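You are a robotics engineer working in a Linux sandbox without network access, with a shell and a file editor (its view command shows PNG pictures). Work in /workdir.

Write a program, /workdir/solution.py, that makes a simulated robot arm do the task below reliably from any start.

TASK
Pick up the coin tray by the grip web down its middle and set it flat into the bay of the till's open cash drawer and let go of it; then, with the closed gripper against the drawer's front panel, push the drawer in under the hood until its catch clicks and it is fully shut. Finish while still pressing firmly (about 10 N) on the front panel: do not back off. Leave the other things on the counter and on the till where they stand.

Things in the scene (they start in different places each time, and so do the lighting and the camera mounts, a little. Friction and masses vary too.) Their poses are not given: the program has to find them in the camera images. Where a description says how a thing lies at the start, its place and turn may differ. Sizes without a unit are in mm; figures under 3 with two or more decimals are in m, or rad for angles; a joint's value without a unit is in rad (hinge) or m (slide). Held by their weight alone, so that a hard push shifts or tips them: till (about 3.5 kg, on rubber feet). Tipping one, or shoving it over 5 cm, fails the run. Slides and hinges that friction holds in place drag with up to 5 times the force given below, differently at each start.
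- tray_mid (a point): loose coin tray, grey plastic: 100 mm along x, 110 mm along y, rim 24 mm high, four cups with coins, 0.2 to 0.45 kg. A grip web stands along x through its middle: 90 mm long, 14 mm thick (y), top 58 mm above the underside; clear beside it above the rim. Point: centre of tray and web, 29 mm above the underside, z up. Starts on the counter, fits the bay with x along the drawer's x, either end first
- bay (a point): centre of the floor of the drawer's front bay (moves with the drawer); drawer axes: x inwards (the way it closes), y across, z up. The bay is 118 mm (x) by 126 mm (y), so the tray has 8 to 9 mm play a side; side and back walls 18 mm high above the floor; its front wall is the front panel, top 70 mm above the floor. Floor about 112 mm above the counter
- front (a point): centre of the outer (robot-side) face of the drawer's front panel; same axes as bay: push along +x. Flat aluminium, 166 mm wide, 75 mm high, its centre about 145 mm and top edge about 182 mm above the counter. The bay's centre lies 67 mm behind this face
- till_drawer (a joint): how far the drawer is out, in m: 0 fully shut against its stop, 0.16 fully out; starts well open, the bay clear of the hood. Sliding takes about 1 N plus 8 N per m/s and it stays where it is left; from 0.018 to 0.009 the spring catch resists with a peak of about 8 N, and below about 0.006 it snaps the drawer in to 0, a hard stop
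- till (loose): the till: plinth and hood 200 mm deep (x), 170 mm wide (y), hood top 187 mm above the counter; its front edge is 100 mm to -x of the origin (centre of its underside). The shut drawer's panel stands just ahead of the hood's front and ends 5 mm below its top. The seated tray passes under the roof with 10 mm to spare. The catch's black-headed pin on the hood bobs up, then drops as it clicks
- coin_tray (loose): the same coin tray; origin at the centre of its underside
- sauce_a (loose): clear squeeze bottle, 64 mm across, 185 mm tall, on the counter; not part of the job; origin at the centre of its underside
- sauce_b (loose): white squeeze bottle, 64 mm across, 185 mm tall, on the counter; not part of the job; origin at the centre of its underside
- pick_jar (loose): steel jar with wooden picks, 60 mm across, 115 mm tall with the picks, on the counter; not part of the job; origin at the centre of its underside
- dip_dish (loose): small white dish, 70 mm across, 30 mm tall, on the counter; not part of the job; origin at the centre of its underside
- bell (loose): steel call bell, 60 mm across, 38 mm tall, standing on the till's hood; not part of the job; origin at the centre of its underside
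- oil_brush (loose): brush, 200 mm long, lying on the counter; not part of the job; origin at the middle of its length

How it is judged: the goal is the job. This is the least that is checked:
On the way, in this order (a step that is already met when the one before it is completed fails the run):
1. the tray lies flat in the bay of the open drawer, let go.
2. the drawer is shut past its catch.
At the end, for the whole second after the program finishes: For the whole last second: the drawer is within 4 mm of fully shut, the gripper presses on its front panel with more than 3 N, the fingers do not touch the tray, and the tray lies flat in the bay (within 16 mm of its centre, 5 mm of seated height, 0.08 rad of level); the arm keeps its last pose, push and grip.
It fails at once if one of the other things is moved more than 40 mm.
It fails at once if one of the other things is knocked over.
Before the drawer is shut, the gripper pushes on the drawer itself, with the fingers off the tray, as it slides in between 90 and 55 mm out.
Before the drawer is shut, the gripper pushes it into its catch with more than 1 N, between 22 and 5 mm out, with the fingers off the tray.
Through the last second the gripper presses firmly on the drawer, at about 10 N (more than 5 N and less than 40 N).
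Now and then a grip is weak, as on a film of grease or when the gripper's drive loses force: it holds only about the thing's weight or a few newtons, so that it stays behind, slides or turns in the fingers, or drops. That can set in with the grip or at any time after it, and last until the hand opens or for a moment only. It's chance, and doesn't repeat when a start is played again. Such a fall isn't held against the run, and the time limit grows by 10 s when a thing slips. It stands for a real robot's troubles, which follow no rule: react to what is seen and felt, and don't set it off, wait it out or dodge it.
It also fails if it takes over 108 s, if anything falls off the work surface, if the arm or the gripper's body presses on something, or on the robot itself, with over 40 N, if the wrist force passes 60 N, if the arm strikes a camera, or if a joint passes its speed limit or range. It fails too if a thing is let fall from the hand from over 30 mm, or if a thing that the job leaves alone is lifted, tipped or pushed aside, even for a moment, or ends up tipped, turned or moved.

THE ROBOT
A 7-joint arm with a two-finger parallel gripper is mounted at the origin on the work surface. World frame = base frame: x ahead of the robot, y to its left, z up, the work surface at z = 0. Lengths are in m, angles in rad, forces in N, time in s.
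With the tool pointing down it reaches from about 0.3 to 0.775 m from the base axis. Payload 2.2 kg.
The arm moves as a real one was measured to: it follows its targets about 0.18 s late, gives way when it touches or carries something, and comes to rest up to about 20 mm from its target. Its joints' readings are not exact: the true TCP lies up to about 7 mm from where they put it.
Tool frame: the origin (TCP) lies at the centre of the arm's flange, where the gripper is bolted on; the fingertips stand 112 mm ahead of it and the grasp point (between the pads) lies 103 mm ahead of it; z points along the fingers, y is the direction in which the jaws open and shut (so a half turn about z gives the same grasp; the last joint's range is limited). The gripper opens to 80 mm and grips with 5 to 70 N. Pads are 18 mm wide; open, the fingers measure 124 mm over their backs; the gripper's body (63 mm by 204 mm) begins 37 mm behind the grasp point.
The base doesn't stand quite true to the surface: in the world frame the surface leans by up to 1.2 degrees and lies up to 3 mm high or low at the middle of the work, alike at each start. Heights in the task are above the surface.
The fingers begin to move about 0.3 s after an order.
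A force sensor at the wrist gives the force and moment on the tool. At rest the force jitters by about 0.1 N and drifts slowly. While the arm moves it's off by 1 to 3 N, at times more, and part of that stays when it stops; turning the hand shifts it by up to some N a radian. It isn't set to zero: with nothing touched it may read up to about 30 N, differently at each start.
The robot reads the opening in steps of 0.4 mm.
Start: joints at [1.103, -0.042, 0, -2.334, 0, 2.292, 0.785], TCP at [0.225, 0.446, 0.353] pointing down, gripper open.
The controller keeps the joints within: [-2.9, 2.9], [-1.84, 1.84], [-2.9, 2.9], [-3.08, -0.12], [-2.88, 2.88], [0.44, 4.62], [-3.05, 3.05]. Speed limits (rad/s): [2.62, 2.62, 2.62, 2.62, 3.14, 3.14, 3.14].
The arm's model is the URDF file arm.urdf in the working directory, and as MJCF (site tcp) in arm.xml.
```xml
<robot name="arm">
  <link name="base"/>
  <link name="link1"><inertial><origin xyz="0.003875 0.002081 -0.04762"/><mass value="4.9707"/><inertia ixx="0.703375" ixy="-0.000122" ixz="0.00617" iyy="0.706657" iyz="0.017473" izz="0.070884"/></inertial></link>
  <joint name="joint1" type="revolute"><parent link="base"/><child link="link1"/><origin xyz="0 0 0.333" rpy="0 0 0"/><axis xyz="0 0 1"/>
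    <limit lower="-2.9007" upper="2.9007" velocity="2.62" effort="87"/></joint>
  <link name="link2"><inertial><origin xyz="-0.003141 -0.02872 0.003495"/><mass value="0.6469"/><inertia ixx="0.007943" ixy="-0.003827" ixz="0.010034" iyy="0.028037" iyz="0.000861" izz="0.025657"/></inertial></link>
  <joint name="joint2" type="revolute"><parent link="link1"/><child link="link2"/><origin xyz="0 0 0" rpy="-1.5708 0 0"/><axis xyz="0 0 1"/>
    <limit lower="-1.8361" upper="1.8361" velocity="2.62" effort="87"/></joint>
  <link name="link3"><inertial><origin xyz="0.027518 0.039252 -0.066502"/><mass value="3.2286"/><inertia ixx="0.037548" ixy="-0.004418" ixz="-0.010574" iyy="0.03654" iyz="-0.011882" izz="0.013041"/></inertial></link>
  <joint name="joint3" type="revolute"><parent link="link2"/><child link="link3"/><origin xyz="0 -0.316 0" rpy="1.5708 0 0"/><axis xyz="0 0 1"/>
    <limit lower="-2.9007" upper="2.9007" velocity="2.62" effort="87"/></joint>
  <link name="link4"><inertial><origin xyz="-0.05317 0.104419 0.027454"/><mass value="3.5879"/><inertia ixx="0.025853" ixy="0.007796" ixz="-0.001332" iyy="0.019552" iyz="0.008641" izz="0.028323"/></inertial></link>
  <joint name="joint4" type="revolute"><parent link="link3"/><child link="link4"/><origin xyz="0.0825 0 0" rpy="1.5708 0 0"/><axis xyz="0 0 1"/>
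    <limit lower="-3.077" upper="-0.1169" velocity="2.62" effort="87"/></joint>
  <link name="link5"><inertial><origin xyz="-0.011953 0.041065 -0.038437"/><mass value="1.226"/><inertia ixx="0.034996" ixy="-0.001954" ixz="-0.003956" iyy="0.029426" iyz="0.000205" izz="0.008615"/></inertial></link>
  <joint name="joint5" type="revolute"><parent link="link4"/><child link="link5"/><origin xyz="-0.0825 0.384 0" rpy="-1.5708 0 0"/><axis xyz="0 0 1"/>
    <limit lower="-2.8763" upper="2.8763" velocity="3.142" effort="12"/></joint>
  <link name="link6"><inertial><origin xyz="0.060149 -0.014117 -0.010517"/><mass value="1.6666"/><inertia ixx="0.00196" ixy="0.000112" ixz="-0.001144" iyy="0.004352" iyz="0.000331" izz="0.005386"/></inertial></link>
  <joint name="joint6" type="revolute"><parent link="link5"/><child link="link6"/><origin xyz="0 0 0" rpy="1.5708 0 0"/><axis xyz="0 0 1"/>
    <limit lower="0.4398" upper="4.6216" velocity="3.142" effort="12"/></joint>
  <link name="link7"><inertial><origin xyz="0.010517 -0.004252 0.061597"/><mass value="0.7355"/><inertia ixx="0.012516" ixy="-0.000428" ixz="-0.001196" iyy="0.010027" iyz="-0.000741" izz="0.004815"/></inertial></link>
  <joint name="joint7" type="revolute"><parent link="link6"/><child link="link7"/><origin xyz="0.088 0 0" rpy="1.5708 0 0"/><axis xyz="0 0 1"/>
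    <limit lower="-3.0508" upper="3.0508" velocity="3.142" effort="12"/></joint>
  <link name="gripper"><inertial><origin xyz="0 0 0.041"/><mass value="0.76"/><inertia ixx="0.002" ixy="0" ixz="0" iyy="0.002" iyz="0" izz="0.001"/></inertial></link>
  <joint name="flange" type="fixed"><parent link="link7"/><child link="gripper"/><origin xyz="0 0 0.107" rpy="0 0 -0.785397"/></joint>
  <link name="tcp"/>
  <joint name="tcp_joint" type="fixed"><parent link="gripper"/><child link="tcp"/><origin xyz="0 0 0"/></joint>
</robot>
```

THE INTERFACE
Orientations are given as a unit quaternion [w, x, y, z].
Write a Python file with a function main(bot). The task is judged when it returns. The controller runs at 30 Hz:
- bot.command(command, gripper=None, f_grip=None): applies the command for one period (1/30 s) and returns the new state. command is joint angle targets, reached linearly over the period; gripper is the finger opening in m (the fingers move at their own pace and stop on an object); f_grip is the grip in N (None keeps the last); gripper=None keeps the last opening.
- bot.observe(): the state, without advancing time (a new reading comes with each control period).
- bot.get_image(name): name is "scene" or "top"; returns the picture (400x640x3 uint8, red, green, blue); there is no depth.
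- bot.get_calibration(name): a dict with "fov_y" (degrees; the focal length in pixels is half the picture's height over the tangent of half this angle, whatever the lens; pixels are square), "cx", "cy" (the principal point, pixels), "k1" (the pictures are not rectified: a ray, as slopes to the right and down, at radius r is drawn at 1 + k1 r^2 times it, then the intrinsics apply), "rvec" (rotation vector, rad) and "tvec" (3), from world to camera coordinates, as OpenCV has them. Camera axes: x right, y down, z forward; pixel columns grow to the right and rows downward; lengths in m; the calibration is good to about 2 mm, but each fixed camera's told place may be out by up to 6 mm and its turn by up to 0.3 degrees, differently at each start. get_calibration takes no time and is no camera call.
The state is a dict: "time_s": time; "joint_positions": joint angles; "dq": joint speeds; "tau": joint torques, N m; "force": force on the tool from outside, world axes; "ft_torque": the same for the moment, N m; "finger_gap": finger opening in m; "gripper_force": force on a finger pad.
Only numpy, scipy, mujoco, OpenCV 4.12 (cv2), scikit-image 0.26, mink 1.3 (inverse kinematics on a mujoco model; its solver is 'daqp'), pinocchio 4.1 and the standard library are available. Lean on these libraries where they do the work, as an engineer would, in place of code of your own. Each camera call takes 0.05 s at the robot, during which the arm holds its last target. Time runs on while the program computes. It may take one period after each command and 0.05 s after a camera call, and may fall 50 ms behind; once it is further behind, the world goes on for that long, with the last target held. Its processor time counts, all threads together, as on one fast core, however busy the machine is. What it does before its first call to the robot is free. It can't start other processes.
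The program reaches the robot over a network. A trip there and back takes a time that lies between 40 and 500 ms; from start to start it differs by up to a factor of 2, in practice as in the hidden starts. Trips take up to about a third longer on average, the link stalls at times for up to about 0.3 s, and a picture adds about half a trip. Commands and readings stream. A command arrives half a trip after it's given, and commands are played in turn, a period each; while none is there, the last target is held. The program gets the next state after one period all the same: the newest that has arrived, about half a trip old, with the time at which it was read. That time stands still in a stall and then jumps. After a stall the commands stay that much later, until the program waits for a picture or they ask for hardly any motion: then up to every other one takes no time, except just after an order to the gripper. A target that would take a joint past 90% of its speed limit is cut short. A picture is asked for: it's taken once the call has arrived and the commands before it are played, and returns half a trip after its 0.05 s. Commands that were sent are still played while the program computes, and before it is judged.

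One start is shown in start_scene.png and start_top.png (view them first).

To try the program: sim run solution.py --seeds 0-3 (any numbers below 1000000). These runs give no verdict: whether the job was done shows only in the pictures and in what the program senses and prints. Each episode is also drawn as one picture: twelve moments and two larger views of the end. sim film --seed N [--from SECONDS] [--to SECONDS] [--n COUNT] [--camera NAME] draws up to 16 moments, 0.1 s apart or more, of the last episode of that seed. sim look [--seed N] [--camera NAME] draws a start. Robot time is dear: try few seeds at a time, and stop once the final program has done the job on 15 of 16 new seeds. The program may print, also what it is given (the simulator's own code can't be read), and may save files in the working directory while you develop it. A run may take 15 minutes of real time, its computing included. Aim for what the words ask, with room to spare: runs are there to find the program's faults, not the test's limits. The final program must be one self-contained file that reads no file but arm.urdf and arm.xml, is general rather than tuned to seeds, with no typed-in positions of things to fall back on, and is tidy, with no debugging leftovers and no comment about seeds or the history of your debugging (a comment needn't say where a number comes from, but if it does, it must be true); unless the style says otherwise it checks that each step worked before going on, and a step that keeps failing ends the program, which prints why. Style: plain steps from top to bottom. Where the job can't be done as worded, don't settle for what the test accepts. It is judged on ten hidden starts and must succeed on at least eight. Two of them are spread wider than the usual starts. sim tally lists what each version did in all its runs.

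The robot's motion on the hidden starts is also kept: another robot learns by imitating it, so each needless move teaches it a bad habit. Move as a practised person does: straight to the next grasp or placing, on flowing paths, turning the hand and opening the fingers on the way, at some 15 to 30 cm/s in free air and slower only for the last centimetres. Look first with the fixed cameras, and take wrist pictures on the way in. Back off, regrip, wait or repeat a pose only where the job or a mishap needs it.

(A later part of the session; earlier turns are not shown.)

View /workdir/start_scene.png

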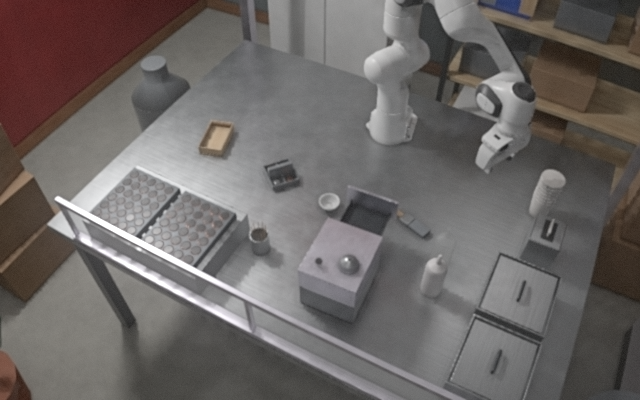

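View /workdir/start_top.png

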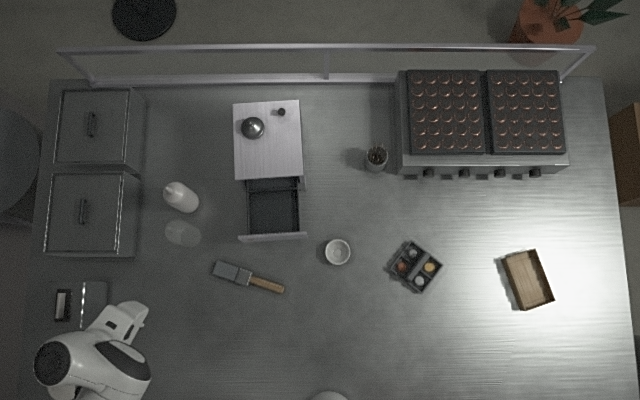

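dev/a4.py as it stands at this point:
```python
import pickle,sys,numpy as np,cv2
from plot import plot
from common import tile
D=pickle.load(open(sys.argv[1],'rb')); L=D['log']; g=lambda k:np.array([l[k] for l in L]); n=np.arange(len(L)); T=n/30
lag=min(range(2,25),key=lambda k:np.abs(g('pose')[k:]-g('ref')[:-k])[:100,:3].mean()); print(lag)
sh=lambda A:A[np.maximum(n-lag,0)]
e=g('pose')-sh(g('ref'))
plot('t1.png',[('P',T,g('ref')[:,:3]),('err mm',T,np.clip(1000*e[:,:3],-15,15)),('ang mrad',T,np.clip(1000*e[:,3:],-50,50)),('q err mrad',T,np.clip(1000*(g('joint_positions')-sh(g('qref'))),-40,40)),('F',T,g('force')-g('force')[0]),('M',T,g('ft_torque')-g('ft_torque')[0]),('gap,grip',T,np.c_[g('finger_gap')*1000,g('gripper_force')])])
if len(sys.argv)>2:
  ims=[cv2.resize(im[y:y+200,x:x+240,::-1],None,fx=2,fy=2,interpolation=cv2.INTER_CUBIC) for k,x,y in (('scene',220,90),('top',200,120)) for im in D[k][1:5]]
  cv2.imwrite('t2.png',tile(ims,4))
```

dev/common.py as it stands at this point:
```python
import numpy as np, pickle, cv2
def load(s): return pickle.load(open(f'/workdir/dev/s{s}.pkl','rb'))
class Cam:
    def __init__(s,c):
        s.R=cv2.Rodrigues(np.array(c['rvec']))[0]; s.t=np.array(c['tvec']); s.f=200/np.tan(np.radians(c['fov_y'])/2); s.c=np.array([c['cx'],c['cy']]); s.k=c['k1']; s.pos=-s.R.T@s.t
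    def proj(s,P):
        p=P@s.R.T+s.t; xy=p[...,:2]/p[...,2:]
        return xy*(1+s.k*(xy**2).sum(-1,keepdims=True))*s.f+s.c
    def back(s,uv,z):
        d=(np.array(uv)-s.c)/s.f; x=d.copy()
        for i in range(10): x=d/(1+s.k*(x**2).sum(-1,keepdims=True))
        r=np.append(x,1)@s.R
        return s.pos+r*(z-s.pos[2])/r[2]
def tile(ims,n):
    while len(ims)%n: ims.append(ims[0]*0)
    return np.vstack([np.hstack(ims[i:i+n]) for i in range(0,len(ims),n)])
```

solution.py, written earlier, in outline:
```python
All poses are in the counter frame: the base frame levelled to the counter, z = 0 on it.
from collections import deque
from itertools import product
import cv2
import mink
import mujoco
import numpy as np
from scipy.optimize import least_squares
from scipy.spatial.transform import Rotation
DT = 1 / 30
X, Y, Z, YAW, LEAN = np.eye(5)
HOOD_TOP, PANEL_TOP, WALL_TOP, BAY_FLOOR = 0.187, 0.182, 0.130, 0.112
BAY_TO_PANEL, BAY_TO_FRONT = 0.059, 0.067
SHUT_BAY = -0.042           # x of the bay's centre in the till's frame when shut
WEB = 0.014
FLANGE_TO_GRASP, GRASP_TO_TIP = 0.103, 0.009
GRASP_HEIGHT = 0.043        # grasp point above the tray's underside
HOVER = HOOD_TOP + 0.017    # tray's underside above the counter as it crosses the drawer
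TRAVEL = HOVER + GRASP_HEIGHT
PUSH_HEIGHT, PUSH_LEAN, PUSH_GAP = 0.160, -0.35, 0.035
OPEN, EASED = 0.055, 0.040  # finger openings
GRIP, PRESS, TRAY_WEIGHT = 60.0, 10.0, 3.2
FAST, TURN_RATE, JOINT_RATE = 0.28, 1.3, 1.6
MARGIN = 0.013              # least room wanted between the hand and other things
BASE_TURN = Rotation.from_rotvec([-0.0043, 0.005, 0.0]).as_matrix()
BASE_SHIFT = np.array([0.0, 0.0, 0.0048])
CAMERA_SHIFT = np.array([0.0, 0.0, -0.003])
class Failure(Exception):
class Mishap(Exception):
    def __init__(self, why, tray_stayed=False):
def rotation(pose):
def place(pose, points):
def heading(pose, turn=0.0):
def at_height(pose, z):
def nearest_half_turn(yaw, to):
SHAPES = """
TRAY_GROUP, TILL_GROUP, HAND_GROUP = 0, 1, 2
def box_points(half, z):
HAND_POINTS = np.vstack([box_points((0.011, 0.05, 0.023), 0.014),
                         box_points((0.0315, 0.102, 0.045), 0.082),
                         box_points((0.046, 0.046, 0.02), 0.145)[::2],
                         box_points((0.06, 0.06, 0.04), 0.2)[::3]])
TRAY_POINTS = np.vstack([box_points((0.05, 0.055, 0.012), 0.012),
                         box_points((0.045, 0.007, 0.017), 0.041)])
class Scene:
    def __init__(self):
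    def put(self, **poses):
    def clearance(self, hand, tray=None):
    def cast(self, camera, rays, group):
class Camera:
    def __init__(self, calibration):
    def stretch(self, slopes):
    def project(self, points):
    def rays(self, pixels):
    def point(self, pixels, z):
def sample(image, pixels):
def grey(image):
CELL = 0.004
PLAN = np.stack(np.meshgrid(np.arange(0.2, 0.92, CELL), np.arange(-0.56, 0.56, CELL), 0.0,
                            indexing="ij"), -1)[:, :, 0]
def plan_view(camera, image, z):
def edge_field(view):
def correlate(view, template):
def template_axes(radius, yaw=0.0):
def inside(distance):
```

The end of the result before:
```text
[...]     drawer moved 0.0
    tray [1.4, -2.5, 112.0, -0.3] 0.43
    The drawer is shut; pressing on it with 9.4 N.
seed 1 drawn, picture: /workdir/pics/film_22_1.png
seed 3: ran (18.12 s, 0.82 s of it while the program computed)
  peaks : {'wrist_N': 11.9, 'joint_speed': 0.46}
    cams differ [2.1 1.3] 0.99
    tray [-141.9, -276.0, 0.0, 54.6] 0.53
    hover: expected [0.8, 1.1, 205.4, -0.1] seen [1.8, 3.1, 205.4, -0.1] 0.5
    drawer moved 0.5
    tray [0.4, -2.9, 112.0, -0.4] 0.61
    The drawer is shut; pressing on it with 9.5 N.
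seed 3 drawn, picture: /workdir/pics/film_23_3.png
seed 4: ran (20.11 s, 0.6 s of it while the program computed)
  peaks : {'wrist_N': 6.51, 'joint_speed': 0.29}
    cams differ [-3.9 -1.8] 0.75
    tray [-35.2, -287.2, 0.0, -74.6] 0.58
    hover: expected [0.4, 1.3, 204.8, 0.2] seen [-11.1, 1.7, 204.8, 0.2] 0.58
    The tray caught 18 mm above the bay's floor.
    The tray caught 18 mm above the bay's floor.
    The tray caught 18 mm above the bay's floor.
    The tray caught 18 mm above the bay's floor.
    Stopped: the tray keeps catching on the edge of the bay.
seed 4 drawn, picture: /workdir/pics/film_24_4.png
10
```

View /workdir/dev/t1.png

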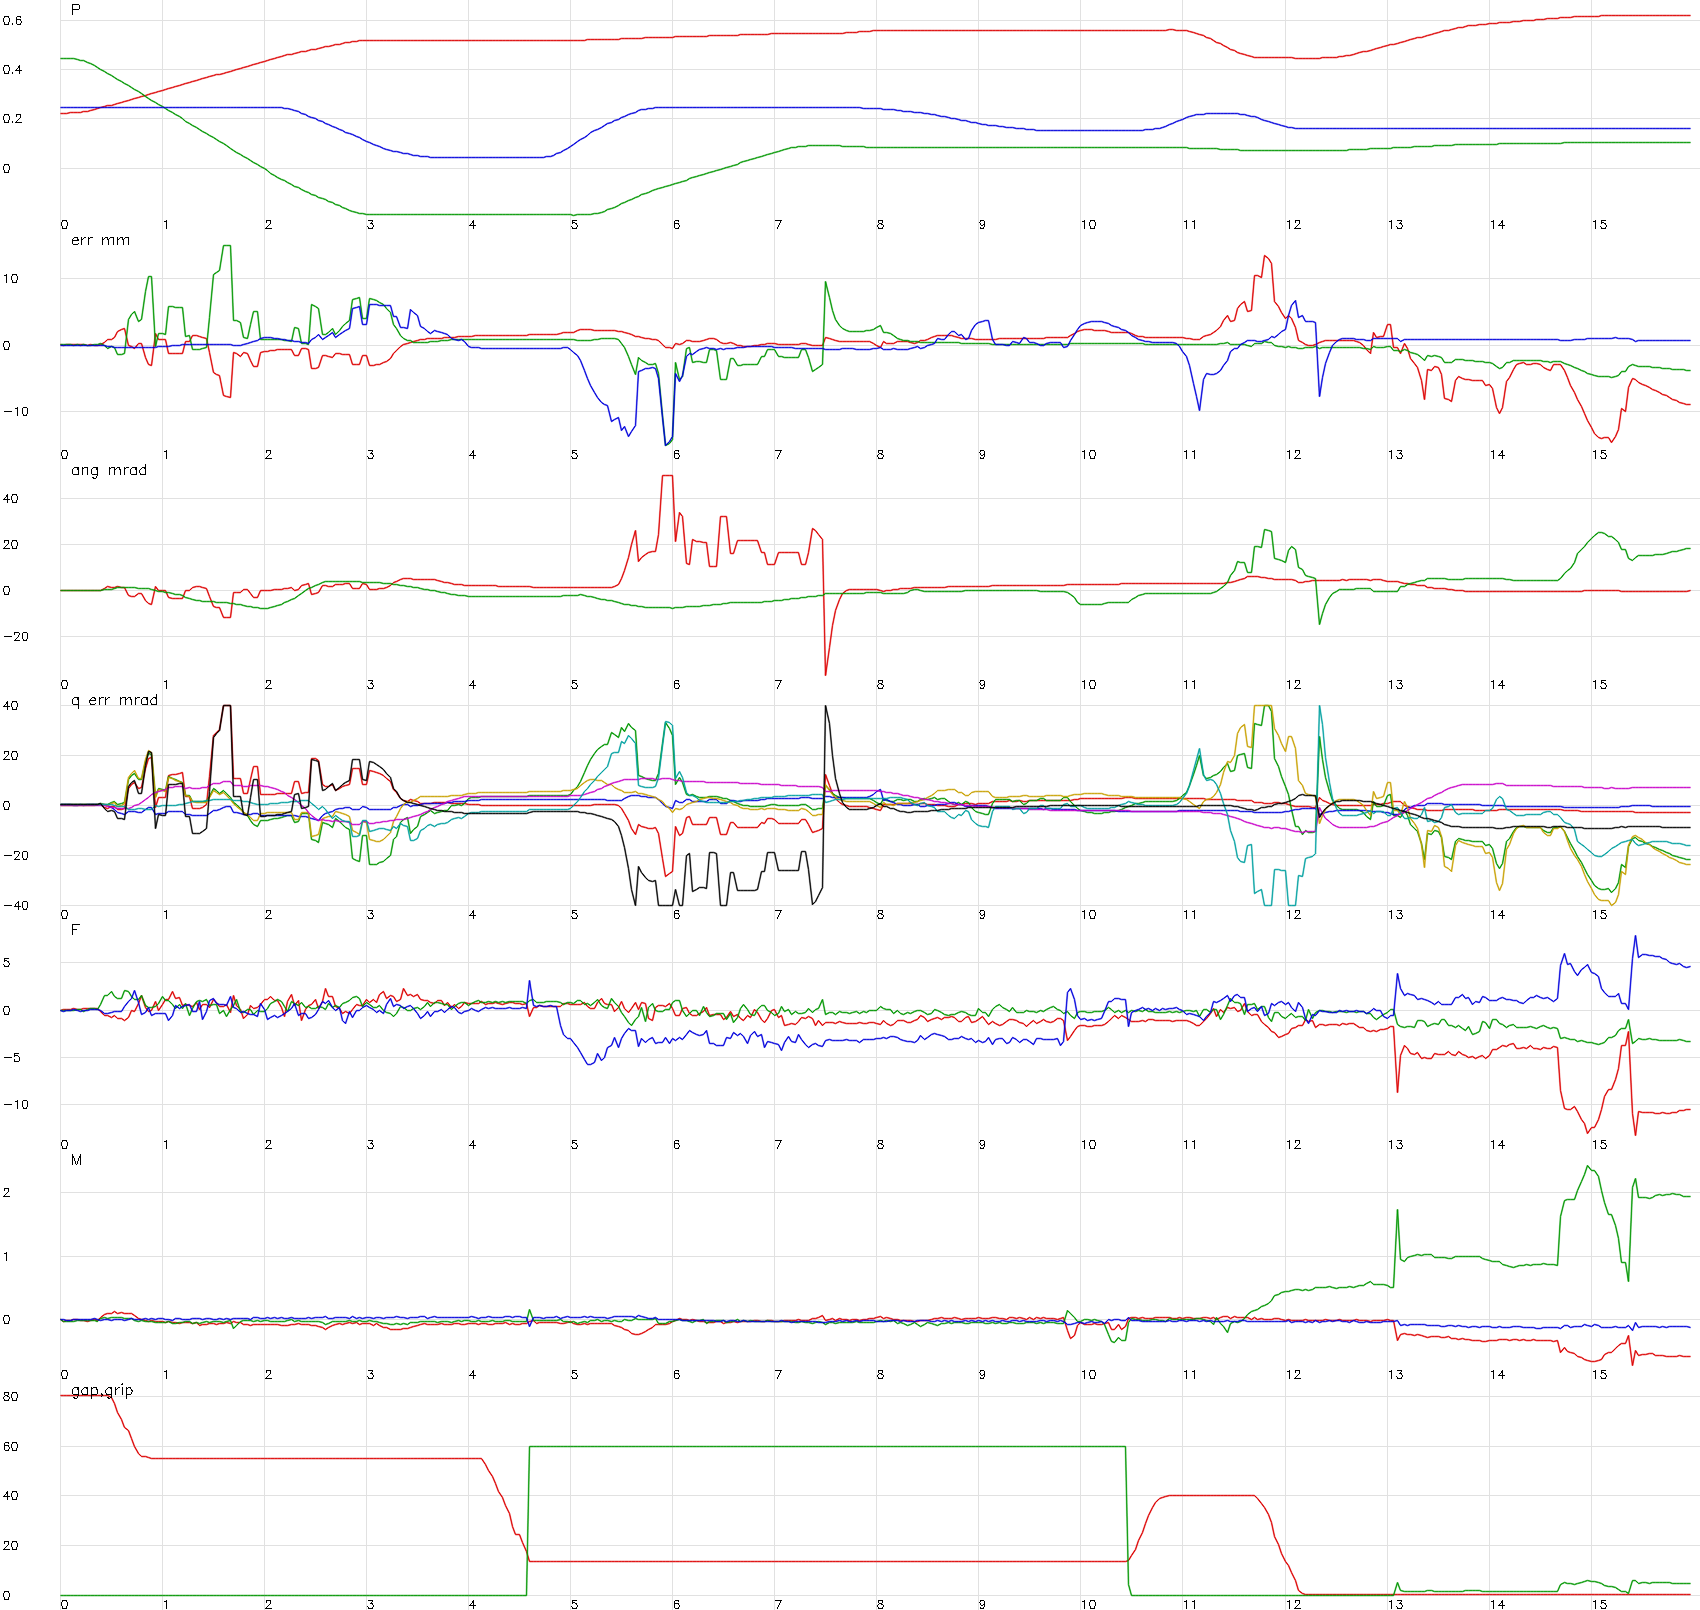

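```bash
cd /workdir/dev; python a4.py r_4.pkl; cat > hv.py <<'E'
import sys; sys.path.insert(0,'..')
from common import tile
from solution import *
import pickle
np.set_printoptions(precision=1,suppress=True,linewidth=180)
sc=Scene(); ims=[]
def rel(bay,t): return rotation(bay).inv().apply(t[:3]-bay[:3])[:2]*1000
for s in sys.argv[1:]:
    D=pickle.load(open(f'r_{s}.pkl','rb')); top=Camera(D['cal_top']); side=Camera(D['cal_scene']); I=D['img']
    till=find_till(top,I[0][2],side,I[1][2]); bay=find_bay(top,I[0][2],till); sc.put(till=till,bay=bay)
    _,_,im,hand=[i for i in I[2:] if i[0]=='scene'][-1]; sc.put(hand=hand)
    t,e=fit_tray(sc,side,im,hand-Z*.043,[X,Y],HAND_GROUP,I[1][2],8); print(s,rel(bay,t),e)
    c0=np.round(side.project(t[:3]))+[0,5]; k=6
    for j,src in enumerate((I[1][2],im,im)):
        v=cv2.resize(sample(src,c0+np.mgrid[-50:51,-50:51].T)[...,::-1],None,fx=k,fy=k,interpolation=cv2.INTER_CUBIC)
        def poly(P,c): cv2.polylines(v,[np.round(((side.project(P)-c0+50.5)*k-.5)*16).astype(np.int32)],True,c,1,cv2.LINE_AA,4)
        if j==0:
            poly(place(till,hood_outline()[:,[0,-1]].reshape(-1,3)),(0,255,0)); poly(place(bay,[(-.059,-.083,.182),(-.059,.083,.182),(-.059,.083,.107),(-.059,-.083,.107)]),(0,255,0)); poly(place(bay,[(-.059,-.067,.13),(-.059,.067,.13),(.063,.067,.13),(.063,-.067,.13)]),(0,255,255))
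        if j==2:
            for z in (0,.024): poly(place(t,[(-.05,-.055,z),(.05,-.055,z),(.05,.055,z),(-.05,.055,z)]),(0,0,255))
            poly(place(t,[(-.045,-.007,.058),(.045,-.007,.058),(.045,.007,.058),(-.045,.007,.058)]),(0,0,255))
        ims.append(v)
cv2.imwrite('t2.png',tile(ims,3))
E
python hv.py 4 1
```

View /workdir/dev/t1.png

View /workdir/dev/t2.png

```text
10
4 [-10.9   1.7] 0.5769035478444079
1 [-11.6  10.4] 0.4057723240689153
```

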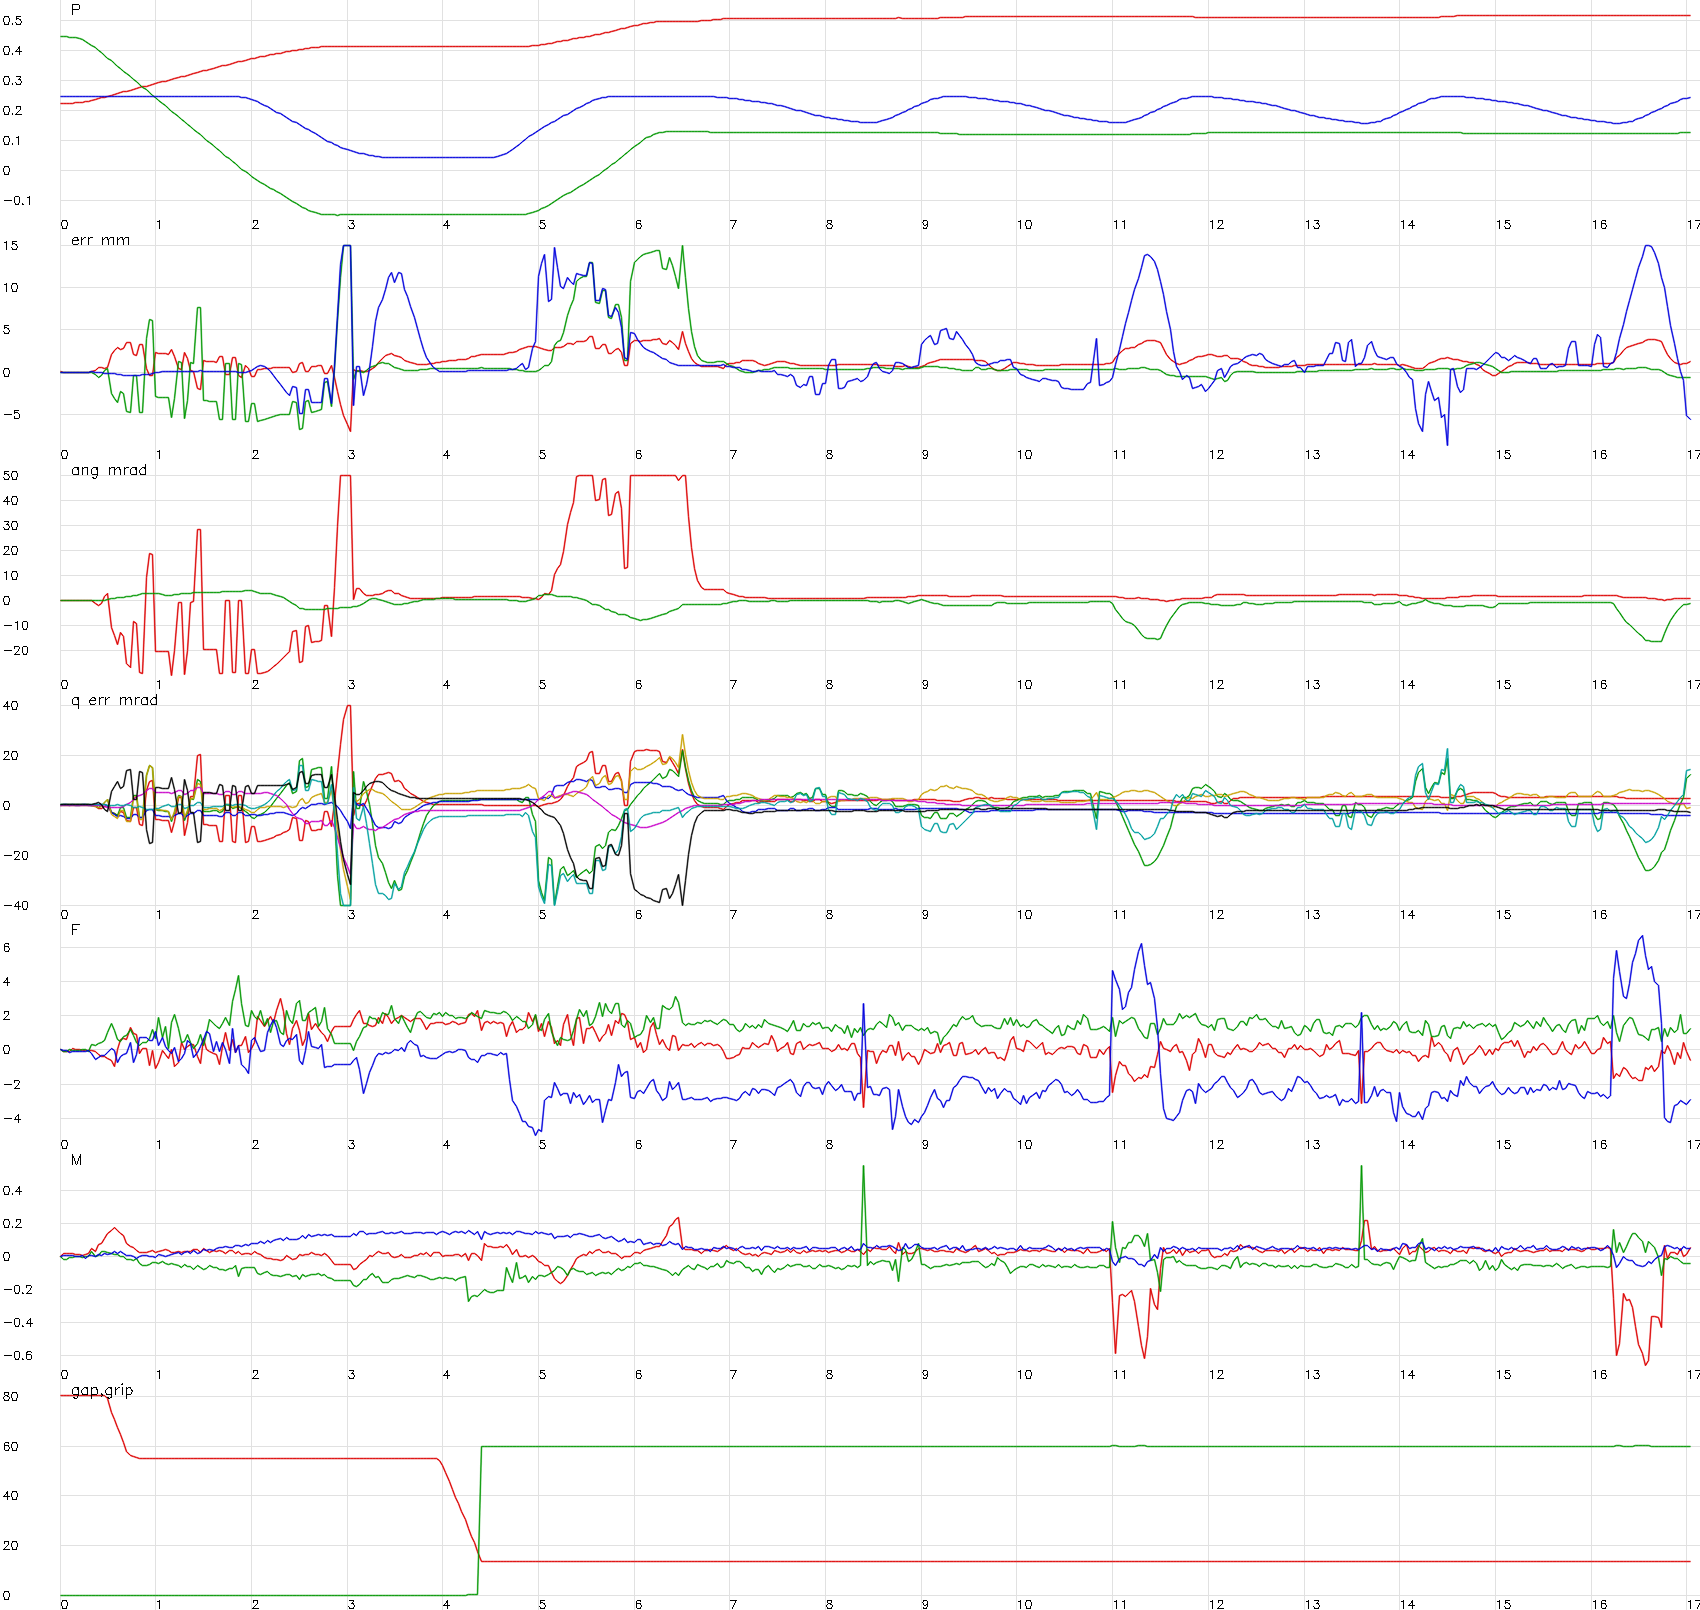

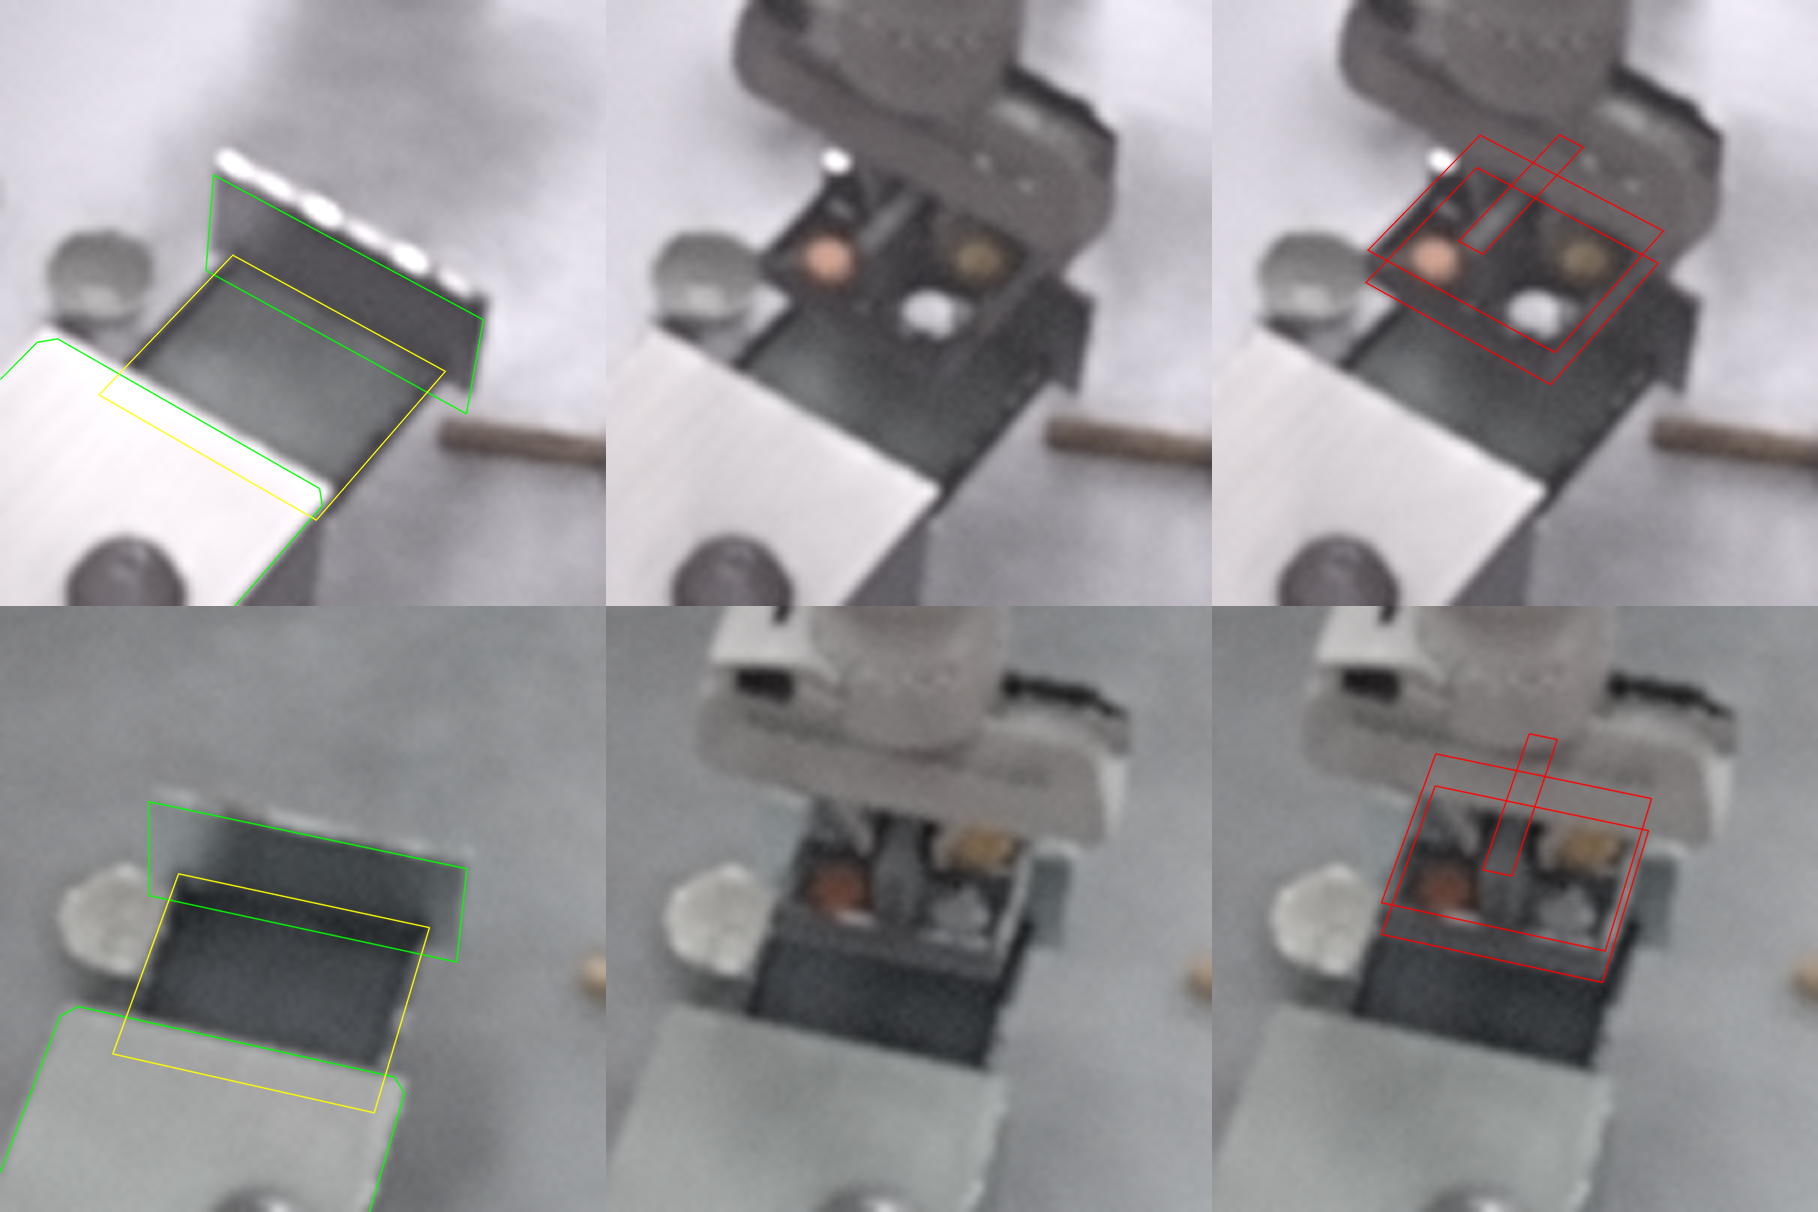

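```bash
cd /workdir/dev; cat > t7.py <<'E'
import sys; sys.path.insert(0,'..')
from common import tile,load
from solution import *
import pickle
np.set_printoptions(precision=2,suppress=True,linewidth=180)
ims=[]
for s in range(12):
    d=load(s); top=Camera(d['cal_top']); side=Camera(d['cal_scene']); till=find_till(top,d['top'][0],side,d['scene'][0]); bay=find_bay(top,d['top'][0],till)
    out=[]
    for cam,im in ((side,d['scene'][0]),(top,d['top'][0])):
      for gam in (1,2.2):
        g=(grey(im)/255)**gam; pixels=cam.project(place(till,hood_outline())); along=pixels[:,-1]-pixels[:,0]
        across = along[:, ::-1] * [1, -1] / np.linalg.norm(along, axis=1, keepdims=True); steps=np.arange(-4,4.01,.125)
        probes = pixels[:, :, None] + across[:, None, None] * steps[:, None]
        pr=sample(g.astype(np.float32),probes.reshape(-1,len(steps),2)).reshape(4,48,-1).mean(1); sl=np.abs(pr[:,12:]-pr[:,:-12]); out.append(-steps[6:-6][sl.argmax(1)])
    print(s,*out)
    if s in (0,4,7,11,9,5):
        c0=np.round(side.project(place(till,[-.07,0,.15]))); k=5
        v=cv2.resize(sample(d['scene'][0],c0+np.mgrid[-62:63,-62:63].T)[...,::-1],None,fx=k,fy=k,interpolation=cv2.INTER_CUBIC)
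        def poly(P,c): cv2.polylines(v,[np.round(((side.project(P)-c0+62.5)*k-.5)*16).astype(np.int32)],True,c,1,cv2.LINE_AA,4)
        poly(place(till,hood_outline()[:,[0,-1]].reshape(-1,3)),(0,200,0)); poly(place(bay,[(-.059,-.083,.182),(-.059,.083,.182),(-.059,.083,.107),(-.059,-.083,.107)]),(0,200,0));poly(place(bay,[(-.059,-.067,.13),(-.059,.067,.13),(.063,.067,.13),(.063,-.067,.13)]),(0,255,255)); ims.append(v)
cv2.imwrite('t2.png',tile(ims,3))
E
python t7.py
```

View /workdir/dev/t2.png

```text
0 [ 0.62 -0.    0.25  1.  ] [ 0.5  -0.12  0.12  0.75] [-0.    0.12 -0.    0.12] [-0.12 -0.   -0.12 -0.  ]
1 [-0.    0.12 -0.    0.38] [-0.   -0.   -0.12  0.12] [-0.38 -0.25 -0.38 -0.25] [-0.38 -0.25 -0.38 -0.38]
2 [0.12 0.25 0.38 0.5 ] [-0.    0.12  0.38  0.25] [ 0.12 -0.12 -0.   -0.12] [-0.   -0.12 -0.   -0.38]
3 [-0.12  0.25 -0.12  0.5 ] [-0.25  0.12 -0.12  0.12] [ 0.12 -0.25  0.12 -0.25] [-0.   -0.25  0.12 -0.5 ]
4 [0.25 0.12 0.12 1.25] [ 0.12 -0.12 -0.12  1.  ] [-0.38 -0.38 -0.38 -0.25] [-0.38 -0.38 -0.38 -0.5 ]
5 [0.25 0.25 0.75 0.75] [0.12 0.12 0.62 0.38] [-0.38 -0.12 -0.25 -0.25] [-0.5  -0.25 -0.38 -0.38]
6 [0.12 0.25 0.12 0.38] [-0.    0.12 -0.    0.12] [-0.12  0.12 -0.12  0.12] [-0.25 -0.   -0.25 -0.12]
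7 [-0.    0.25 -0.    1.  ] [-0.12  0.25 -0.    0.62] [-0.25 -0.12 -0.38 -0.  ] [-0.25 -0.12 -0.38 -0.25]
8 [-0.38  0.25 -0.12  0.38] [-0.38  0.12 -0.38  0.12] [-0.12 -0.12 -0.12 -0.12] [-0.25 -0.12 -0.25 -0.38]
9 [-0.    0.12 -1.5   0.5 ] [-0.12  0.12 -1.5   0.25] [-0.12 -0.25 -0.25 -0.25] [-0.25 -0.25 -0.25 -0.38]
10 [0.38 0.25 0.25 0.25] [ 0.25  0.12  0.25 -0.  ] [-0.12 -0.12 -0.25 -0.12] [-0.25 -0.25 -0.25 -0.25]
11 [ 0.5   0.12 -0.    1.  ] [ 0.25 -0.12 -0.25  0.75] [-0.62 -0.38 -0.12 -0.25] [-0.62 -0.38 -0.25 -0.5 ]
```

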